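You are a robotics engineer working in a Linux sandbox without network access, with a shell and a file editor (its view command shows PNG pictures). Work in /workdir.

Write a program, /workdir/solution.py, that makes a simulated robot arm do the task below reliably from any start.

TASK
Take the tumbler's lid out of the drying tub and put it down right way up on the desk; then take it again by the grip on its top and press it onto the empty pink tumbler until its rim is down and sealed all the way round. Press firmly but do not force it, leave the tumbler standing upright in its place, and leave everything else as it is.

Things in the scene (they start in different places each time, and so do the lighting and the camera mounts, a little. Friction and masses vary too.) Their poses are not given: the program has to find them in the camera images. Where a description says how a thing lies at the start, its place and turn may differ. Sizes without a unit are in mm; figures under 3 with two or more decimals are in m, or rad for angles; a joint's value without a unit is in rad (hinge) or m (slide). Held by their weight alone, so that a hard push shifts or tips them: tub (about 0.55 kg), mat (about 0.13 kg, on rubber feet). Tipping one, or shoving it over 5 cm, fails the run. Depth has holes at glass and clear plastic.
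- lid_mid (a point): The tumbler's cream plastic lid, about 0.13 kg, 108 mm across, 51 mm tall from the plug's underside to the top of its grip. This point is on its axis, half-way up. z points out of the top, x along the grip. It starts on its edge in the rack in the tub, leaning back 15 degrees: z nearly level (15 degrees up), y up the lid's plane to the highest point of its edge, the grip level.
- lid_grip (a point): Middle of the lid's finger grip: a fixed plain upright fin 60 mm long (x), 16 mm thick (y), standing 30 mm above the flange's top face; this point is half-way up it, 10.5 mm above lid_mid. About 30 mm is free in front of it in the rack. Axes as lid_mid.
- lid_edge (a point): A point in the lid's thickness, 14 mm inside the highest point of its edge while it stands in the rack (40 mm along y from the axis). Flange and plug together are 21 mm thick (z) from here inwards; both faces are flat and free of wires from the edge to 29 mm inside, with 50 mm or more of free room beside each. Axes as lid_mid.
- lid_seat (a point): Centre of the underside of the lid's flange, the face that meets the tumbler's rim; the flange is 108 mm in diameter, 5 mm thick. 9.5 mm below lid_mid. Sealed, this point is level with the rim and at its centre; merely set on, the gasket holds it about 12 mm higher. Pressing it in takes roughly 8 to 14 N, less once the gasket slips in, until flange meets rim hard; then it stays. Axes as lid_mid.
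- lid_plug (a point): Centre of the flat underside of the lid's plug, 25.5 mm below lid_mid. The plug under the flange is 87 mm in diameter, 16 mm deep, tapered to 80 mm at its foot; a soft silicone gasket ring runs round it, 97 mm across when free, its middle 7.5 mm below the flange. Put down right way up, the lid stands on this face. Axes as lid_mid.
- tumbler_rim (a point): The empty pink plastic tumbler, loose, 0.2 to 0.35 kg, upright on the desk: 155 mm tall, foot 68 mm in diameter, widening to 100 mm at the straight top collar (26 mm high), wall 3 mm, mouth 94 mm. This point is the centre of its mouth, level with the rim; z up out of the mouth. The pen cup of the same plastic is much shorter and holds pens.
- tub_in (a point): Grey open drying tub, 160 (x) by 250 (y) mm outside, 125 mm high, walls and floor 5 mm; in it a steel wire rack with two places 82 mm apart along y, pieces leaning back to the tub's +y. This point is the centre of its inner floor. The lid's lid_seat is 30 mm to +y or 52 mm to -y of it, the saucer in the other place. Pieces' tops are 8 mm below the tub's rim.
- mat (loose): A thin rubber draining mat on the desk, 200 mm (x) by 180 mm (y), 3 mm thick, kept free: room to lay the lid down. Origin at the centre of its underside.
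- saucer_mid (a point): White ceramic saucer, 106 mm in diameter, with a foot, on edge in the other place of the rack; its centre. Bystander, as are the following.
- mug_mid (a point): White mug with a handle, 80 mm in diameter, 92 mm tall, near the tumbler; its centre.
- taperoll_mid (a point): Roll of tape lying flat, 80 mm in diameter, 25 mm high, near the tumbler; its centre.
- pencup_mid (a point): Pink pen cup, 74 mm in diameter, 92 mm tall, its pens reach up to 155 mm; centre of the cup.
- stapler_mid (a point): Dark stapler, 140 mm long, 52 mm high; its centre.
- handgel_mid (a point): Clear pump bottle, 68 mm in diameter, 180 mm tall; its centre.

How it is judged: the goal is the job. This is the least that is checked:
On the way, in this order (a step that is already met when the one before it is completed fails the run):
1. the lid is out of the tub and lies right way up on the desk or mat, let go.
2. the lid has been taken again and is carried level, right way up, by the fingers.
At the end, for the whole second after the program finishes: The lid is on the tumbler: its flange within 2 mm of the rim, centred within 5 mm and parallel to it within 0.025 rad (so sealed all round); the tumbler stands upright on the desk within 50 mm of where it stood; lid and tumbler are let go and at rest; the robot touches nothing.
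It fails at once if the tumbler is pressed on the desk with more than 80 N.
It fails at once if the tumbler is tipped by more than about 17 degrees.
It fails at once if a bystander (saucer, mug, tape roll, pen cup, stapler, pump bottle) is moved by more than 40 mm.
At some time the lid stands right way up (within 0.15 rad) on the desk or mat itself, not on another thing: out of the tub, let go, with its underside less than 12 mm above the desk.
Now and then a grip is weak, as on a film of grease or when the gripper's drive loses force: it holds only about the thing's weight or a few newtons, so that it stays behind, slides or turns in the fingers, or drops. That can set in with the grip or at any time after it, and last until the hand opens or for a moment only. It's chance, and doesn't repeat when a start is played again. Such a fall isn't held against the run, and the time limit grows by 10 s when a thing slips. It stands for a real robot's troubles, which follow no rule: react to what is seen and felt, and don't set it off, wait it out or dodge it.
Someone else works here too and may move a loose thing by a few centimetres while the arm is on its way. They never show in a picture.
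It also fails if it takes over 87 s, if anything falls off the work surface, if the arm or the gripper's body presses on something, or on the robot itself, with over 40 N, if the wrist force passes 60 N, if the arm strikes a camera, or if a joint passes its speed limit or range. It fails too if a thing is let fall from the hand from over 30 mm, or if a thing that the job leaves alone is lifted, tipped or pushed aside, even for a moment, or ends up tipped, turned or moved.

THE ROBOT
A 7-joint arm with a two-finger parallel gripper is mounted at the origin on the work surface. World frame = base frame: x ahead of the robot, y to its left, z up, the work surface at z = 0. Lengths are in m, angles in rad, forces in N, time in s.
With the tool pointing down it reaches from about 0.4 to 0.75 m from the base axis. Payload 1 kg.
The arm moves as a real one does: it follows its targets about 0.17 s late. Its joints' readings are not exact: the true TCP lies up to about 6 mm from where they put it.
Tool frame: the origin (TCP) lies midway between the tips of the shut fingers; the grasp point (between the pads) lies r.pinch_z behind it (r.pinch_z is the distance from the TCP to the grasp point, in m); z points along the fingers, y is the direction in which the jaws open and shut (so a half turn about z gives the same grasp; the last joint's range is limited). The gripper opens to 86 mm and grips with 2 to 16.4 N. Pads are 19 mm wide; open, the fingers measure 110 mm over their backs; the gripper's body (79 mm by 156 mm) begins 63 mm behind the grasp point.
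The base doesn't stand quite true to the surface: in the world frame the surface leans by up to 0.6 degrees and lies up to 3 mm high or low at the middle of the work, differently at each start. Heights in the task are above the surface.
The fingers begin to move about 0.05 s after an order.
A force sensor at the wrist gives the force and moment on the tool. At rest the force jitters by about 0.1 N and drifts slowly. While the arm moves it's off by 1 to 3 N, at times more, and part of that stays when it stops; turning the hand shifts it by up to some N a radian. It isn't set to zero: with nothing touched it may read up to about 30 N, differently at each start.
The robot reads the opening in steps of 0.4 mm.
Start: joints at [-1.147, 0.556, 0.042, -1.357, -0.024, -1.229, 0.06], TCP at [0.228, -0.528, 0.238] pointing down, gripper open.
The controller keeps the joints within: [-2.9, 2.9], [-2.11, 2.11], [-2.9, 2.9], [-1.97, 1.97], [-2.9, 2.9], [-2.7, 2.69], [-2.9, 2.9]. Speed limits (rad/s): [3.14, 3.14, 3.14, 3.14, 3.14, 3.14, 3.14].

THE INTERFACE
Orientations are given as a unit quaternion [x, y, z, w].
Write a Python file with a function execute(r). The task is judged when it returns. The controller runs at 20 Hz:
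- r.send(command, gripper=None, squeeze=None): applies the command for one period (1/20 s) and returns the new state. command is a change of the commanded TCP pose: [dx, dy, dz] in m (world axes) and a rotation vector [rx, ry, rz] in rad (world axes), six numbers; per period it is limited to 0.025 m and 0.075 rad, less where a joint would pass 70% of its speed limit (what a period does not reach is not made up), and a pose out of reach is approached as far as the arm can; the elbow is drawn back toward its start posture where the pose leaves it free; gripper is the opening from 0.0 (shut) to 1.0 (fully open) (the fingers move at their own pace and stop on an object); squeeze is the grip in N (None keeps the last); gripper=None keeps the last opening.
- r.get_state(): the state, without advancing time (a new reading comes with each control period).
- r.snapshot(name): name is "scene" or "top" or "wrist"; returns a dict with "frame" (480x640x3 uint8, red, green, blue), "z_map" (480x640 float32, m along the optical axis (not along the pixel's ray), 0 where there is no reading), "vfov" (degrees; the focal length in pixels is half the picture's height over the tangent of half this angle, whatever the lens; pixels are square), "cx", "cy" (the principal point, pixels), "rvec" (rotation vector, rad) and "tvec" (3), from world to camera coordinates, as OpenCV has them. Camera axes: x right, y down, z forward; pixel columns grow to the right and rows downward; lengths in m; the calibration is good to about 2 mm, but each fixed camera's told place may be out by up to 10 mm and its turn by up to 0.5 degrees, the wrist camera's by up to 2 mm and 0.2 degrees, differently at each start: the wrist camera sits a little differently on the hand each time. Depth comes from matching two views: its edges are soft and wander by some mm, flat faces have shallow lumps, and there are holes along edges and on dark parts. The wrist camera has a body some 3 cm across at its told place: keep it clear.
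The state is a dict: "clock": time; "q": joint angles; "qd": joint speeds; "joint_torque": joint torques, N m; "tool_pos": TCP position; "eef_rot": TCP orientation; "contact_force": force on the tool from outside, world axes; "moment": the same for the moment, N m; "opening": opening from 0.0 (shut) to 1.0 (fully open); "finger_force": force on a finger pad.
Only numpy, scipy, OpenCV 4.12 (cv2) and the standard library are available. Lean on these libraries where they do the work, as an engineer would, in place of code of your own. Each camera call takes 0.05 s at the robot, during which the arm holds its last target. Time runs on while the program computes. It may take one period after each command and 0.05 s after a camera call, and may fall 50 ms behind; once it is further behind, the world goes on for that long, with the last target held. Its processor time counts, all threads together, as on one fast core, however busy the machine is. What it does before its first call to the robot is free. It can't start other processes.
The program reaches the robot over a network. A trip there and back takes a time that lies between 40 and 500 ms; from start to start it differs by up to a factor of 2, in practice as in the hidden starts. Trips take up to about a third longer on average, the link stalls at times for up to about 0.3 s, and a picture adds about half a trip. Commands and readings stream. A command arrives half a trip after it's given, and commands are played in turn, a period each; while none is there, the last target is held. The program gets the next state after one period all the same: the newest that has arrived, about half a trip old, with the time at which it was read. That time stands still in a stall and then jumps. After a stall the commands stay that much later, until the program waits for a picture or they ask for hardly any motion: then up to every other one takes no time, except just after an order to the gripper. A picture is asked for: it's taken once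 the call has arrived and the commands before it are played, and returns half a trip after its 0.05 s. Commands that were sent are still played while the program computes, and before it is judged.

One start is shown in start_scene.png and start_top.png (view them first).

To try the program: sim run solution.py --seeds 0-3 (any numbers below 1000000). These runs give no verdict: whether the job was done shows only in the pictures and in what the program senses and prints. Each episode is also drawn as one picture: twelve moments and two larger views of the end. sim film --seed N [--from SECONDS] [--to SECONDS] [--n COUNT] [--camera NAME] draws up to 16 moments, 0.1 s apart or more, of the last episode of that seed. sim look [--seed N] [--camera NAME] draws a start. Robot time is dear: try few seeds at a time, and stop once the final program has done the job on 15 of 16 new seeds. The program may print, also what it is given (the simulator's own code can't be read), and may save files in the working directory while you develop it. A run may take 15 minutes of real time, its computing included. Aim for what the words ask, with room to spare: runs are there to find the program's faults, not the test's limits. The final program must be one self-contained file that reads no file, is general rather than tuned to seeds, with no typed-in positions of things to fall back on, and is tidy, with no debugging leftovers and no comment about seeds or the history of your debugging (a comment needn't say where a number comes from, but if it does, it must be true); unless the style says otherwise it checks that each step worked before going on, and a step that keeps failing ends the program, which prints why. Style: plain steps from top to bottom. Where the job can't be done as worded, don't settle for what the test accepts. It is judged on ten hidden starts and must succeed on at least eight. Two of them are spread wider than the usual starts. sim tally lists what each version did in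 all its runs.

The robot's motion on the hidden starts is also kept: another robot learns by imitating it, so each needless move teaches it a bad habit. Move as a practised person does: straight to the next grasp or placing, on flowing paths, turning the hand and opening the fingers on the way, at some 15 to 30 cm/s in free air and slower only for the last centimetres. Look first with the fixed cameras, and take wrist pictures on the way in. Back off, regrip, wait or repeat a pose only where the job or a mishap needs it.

View /workdir/start_scene.png

View /workdir/start_top.png

```bash
cd /workdir; ls -la; sim --help; sim run --help; sim film --help; sim look --help; nproc; python3 -c "import numpy,scipy,cv2;print(numpy.__version__,scipy.__version__,cv2.__version__)"; python3 -c "import matplotlib"
```

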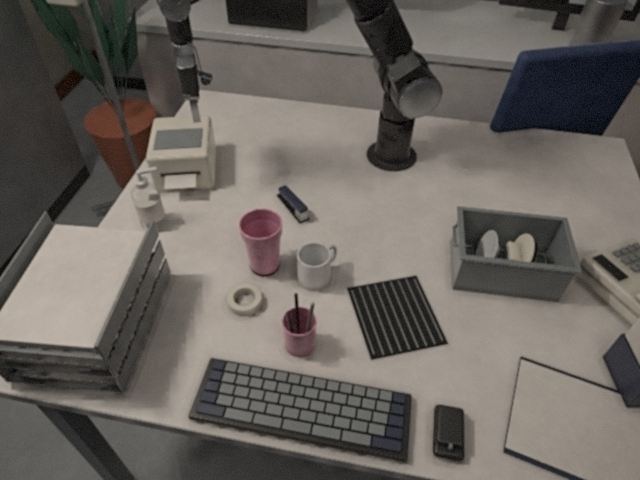

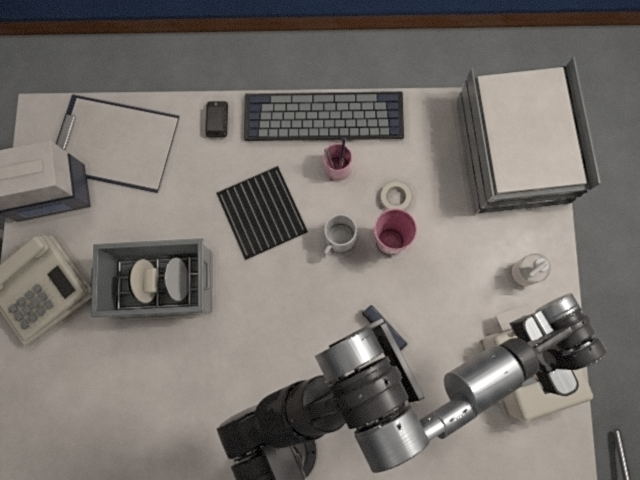

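```text
total 812
drwxr-xr-x  3 agent agent   4096 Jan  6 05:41 .
drwxr-xr-x 23 root  root    4096 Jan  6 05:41 ..
drwxr-xr-x  2 agent agent   4096 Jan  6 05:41 pics
-rw-r--r--  1 agent agent 408107 Jan  1  1970 start_scene.png
-rw-r--r--  1 agent agent 408680 Jan  1  1970 start_top.png
usage: sim [-h] {run,look,film,tally} ...

positional arguments:
  {run,look,film,tally}

options:
  -h, --help            show this help message and exit
usage: sim run [-h] [--seeds SEEDS] [--film] program

positional arguments:
  program

options:
  -h, --help     show this help message and exit
  --seeds SEEDS
  --film
usage: sim film [-h] [--seed SEED] [--from START] [--to STOP] [--n N]
                [--camera CAMERA]

options:
  -h, --help       show this help message and exit
  --seed SEED
  --from START
  --to STOP
  --n N
  --camera CAMERA
usage: sim look [-h] [--seed SEED] [--camera CAMERA]

options:
  -h, --help       show this help message and exit
  --seed SEED
  --camera CAMERA
4
2.3.5 1.16.1 4.12.0
Traceback (most recent call last):
  File "<string>", line 1, in <module>
    import matplotlib
ModuleNotFoundError: No module named 'matplotlib'
```

```bash
cd /workdir; mkdir -p data; cat > grab.py <<'E'
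import numpy as np, pickle, time, os
def execute(r):
    s=r.get_state(); print(s, r.pinch_z, [a for a in dir(r) if not a.startswith('_')])
    d={'state':s}
    for n in ['top','scene','wrist']:
        d[n]=r.snapshot(n); print(n,{k:v for k,v in d[n].items() if k not in('frame','z_map')}, r.get_state()['clock'])
    i=len([f for f in os.listdir('data') if f.startswith('g')])
    pickle.dump(d,open('data/g%d.pkl'%i,'wb'))
E
sim run grab.py --seeds 0-0; for s in 1 2 3; do sim look --seed $s --camera top; done; ls pics data; sim tally
```

```text
seed 0: ran (2.28 s)
  peaks (forces smoothed over 0.04 s; joint_speed as a share of its limit): {'wrist_N': 0.14, 'joint_speed': 0.0}
  printed:
    {'clock': 0.0, 'q': array([-1.14743325,  0.55586269,  0.0435654 , -1.36547176, -0.02161589,
           -1.22930056,  0.06033136]), 'qd': array([-0.00673399, -0.00112822, -0.0043189 , -0.00011901, -0.00198029,
            0.00182674,  0.0006111 ]), 'joint_torque': array([ -0.24222368, -39.92096003,  -1.67485703,   9.02641541,
            -0.63996322,  -0.08970518,   0.06307461]), 'tool_pos': array([ 0.22714498, -0.52431599,  0.23546466]), 'eef_rot': array([ 0.83554169, -0.5494089 , -0.00302794, -0.0032833 ]), 'contact_force': array([  6.24950497,  12.06010296, -20.20376912]), 'moment': array([ 0.37294936, -0.02372511,  0.09975727]), 'finger_force': 0.0, 'opening': 0.9988543371522095} 0.0115 ['Unreachable', 'get_state', 'pinch_z', 'send', 'snapshot']
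    top {'vfov': 44.83312396265118, 'cx': 328.71092118363805, 'cy': 240.79112661893407, 'rvec': array([ 2.1128076 , -2.13528603,  0.19018208]), 'tvec': array([-0.13565019,  0.51078448,  1.41968402])} 0.225
    scene {'vfov': 50.977740426235265, 'cx': 320.07517163268096, 'cy': 234.9199513847211, 'rvec': array([ 1.62608277,  1.99758499, -0.73917182]), 'tvec': array([ 0.21366611, -0.2568195 ,  1.58865458])} 0.5583
    wrist {'vfov': 62.714618718980795, 'cx': 321.1862903734611, 'cy': 237.83203618816523, 'rvec': array([-0.61954694,  3.00210061,  0.39645763]), 'tvec': array([-0.00682359,  0.51795158,  0.53283097])} 0.8667
1 run
picture: /workdir/pics/look_1.png
picture: /workdir/pics/look_2.png
picture: /workdir/pics/look_3.png
data:
g0.pkl

pics:
look_1.png
look_2.png
look_3.png
version 1, grab.py: 1 runs, on seeds 0; peak wrist force 0 N, highest fall 0 mm, largest shift of a thing to be left alone 0 mm
The program as it stands hasn't run.
```

```bash
cd /workdir; for s in 4 5 6 7 8 9; do sim look --seed $s --camera top; done; python3 -c "
import cv2,numpy as np
a=[cv2.imread('pics/look_%d.png'%i) for i in range(1,10)];print(a[0].shape)
cv2.imwrite('pics/m.png',np.vstack([np.hstack(a[i*3:i*3+3]) for i in range(3)]))
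import pickle
d=pickle.load(open('data/g0.pkl','rb'))
rows=[]
for n in ['top','scene','wrist']:
    s=d[n];z=s['z_map'];R=cv2.Rodrigues(s['rvec'])[0];f=240/np.tan(np.radians(s['vfov'])/2)
    v,u=np.mgrid[:480,:640];P=(np.dstack([(u-s['cx'])/f*z,(v-s['cy'])/f*z,z])-s['tvec'])@R
    h=cv2.applyColorMap(np.clip((P[...,2]+.02)/.2*255,0,255).astype('u1'),cv2.COLORMAP_TURBO);h[z==0]=0
    rows.append(np.hstack([s['frame'][...,::-1],h]));print(n,-R.T@s['tvec'],R)
cv2.imwrite('pics/d.png',np.vstack(rows))
from scipy.spatial.transform import Rotation as Ro
T=Ro.from_quat(d['state']['eef_rot']).as_matrix();print(T, T.T@(-R.T@s['tvec']-d['state']['tool_pos']),T.T@R.T)
"
```

View /workdir/pics/m.png

View /workdir/pics/d.png

```text
picture: /workdir/pics/look_4.png
picture: /workdir/pics/look_5.png
picture: /workdir/pics/look_6.png
picture: /workdir/pics/look_7.png
picture: /workdir/pics/look_8.png
picture: /workdir/pics/look_9.png
(480, 640, 3)
top [ 0.24327347 -0.14530652  1.48812248] [[-0.01014108 -0.99993694 -0.00482495]
 [-0.98334446  0.01084824 -0.18142763]
 [ 0.18146853  0.00290471 -0.98339246]]
scene [1.26247581 0.02062985 1.0203735 ] [[-0.19735829  0.98021716  0.01496729]
 [ 0.73437165  0.15793897 -0.66011632]
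 [-0.64942126 -0.11928788 -0.75101426]]
wrist [ 0.24551824 -0.58929027  0.38037747] [[-0.91841221 -0.3956189  -0.00216584]
 [-0.38261859  0.88681375  0.25916092]
 [-0.10060826  0.23884524 -0.96583173]]
[[ 0.39628138 -0.91812796 -0.00145219]
 [-0.9180882  -0.39627816  0.00881381]
 [-0.00866768 -0.00215951 -0.9999601 ]] [ 0.06567704  0.00856595 -0.14550637] [[-7.17839458e-04 -9.68044187e-01 -2.50778661e-01]
 [ 9.99999742e-01 -6.91751689e-04 -1.92173733e-04]
 [ 1.25561034e-05 -2.50778734e-01  9.68044434e-01]]
```

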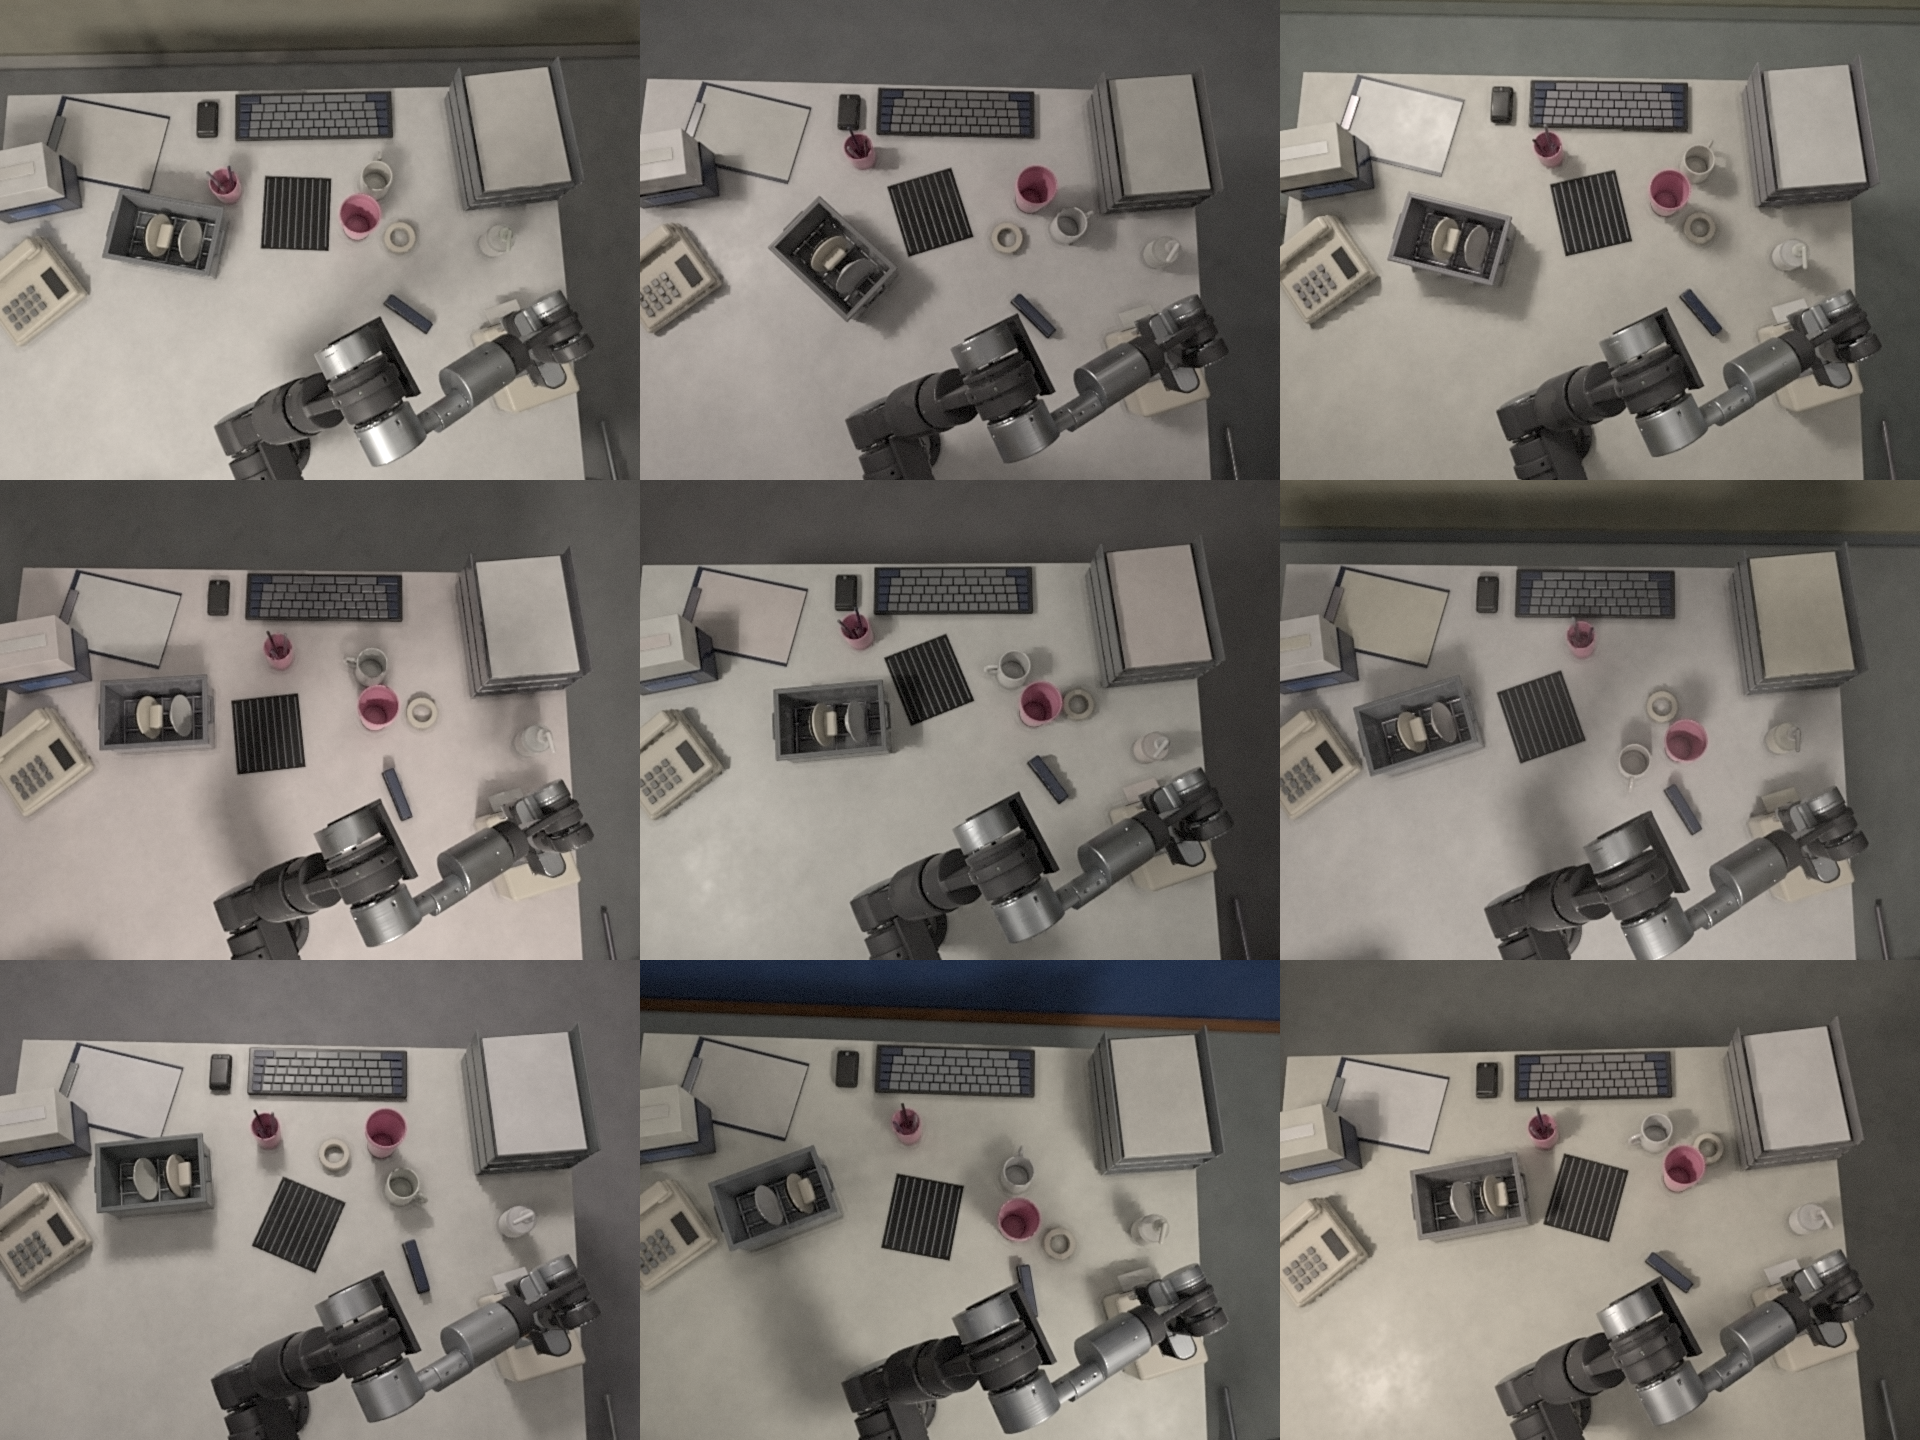

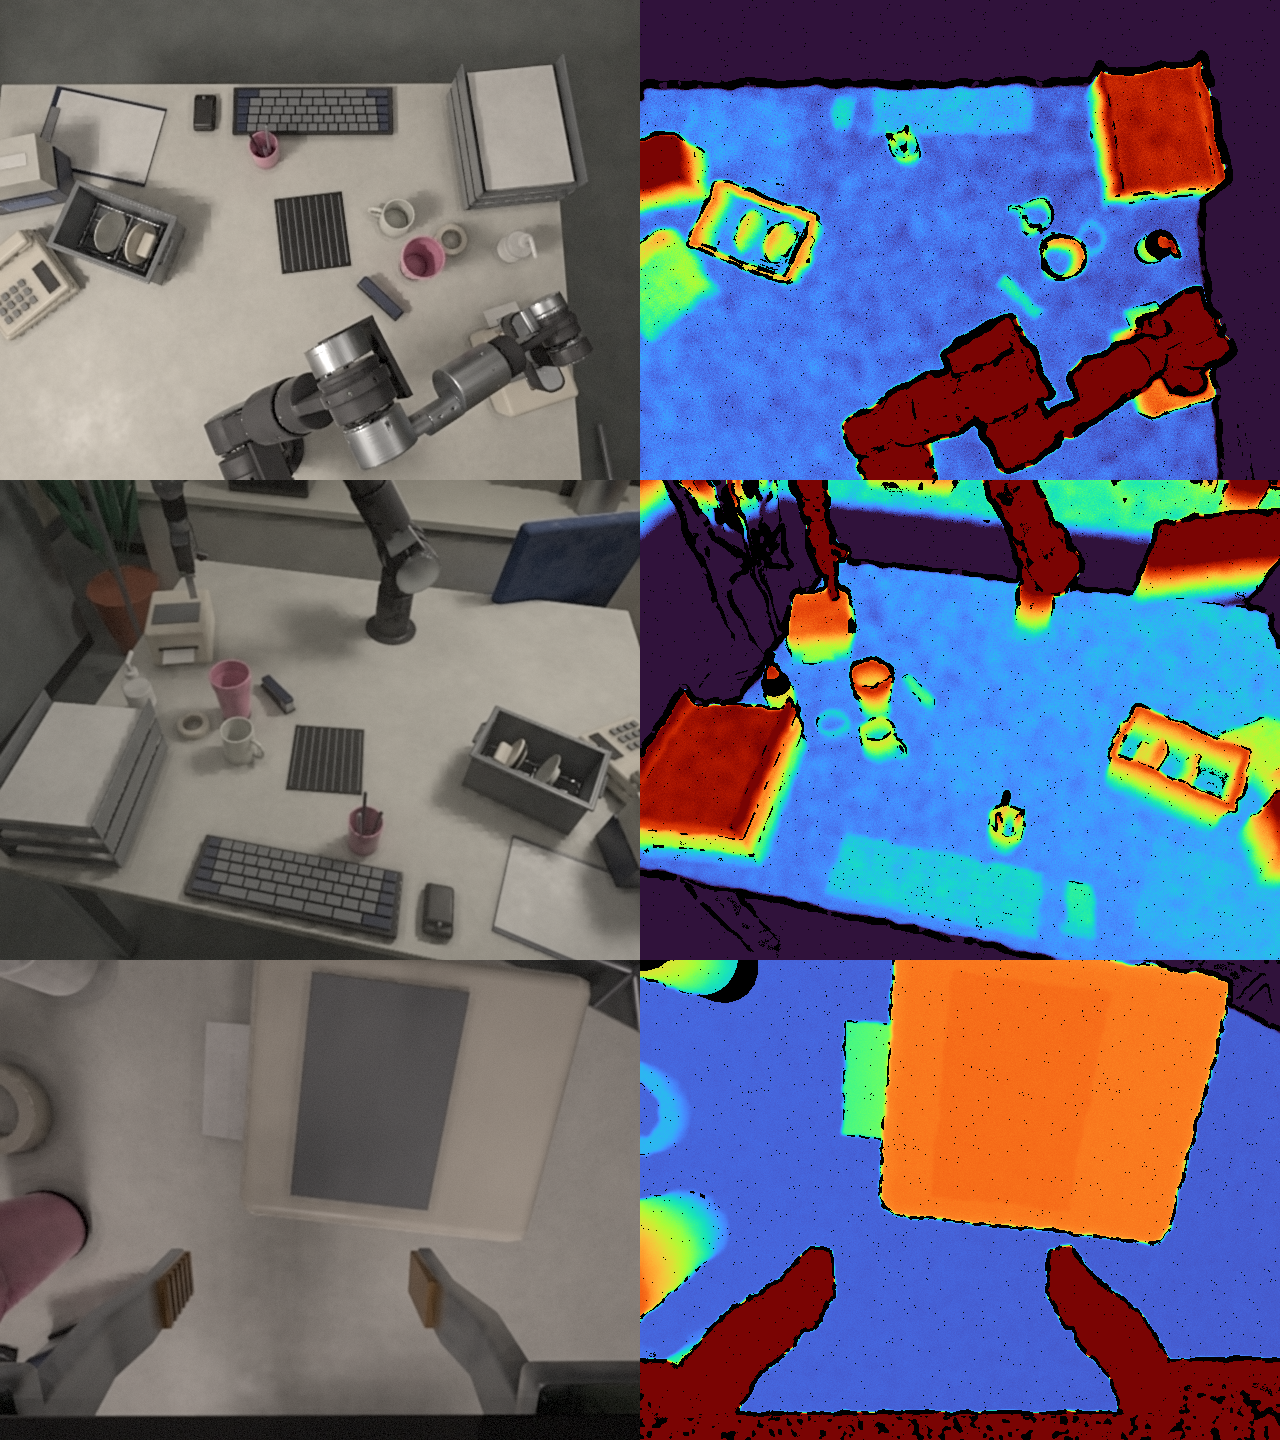

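```bash
cd /workdir; cat > grab.py <<'E'
import numpy as np, pickle, time, os
def execute(r):
    d={'state':r.get_state()}
    for n in ['top','scene']:
        d[n]=r.snapshot(n)
    pickle.dump(d,open('data/g%d.pkl'%(time.time()*1000%1e8),'wb'))
E
sim run grab.py --seeds 1-7 | grep seed; ls data; cat > v.py <<'E'
import cv2,numpy as np,pickle,glob
def cloud(s):
    z=s['z_map'];R=cv2.Rodrigues(s['rvec'])[0];f=240/np.tan(np.radians(s['vfov'])/2)
    v,u=np.mgrid[:480,:640];return (np.dstack([(u-s['cx'])/f*z,(v-s['cy'])/f*z,z])-s['tvec'])@R
def hm(s,lo=-.02,hi=.18):
    P=cloud(s);h=cv2.applyColorMap(np.clip((P[...,2]-lo)/(hi-lo)*255,0,255).astype('u1'),cv2.COLORMAP_TURBO);h[s['z_map']==0]=0;return h
E
python3 -c "
from v import *
rows=[]
for f in sorted(glob.glob('data/g*'))[:4]:
    s=pickle.load(open(f,'rb'))['top']
    rows.append(cv2.resize(np.hstack([s['frame'][130:330,30:480,::-1],hm(s)[130:330,30:480]]),None,fx=2,fy=2))
cv2.imwrite('pics/d.png',np.vstack(rows))"
```

View /workdir/pics/d.png

```text
seed 1: ran (1.97 s)
seed 2: ran (1.93 s)
seed 3: ran (2.04 s)
seed 4: ran (1.9 s)
seed 5: ran (2.11 s)
seed 6: ran (1.99 s)
seed 7: ran (1.93 s)
g0.pkl
g14281319.pkl
g14281600.pkl
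g14281718.pkl
g14281861.pkl
g14287953.pkl
g14287994.pkl
g14288082.pkl
```

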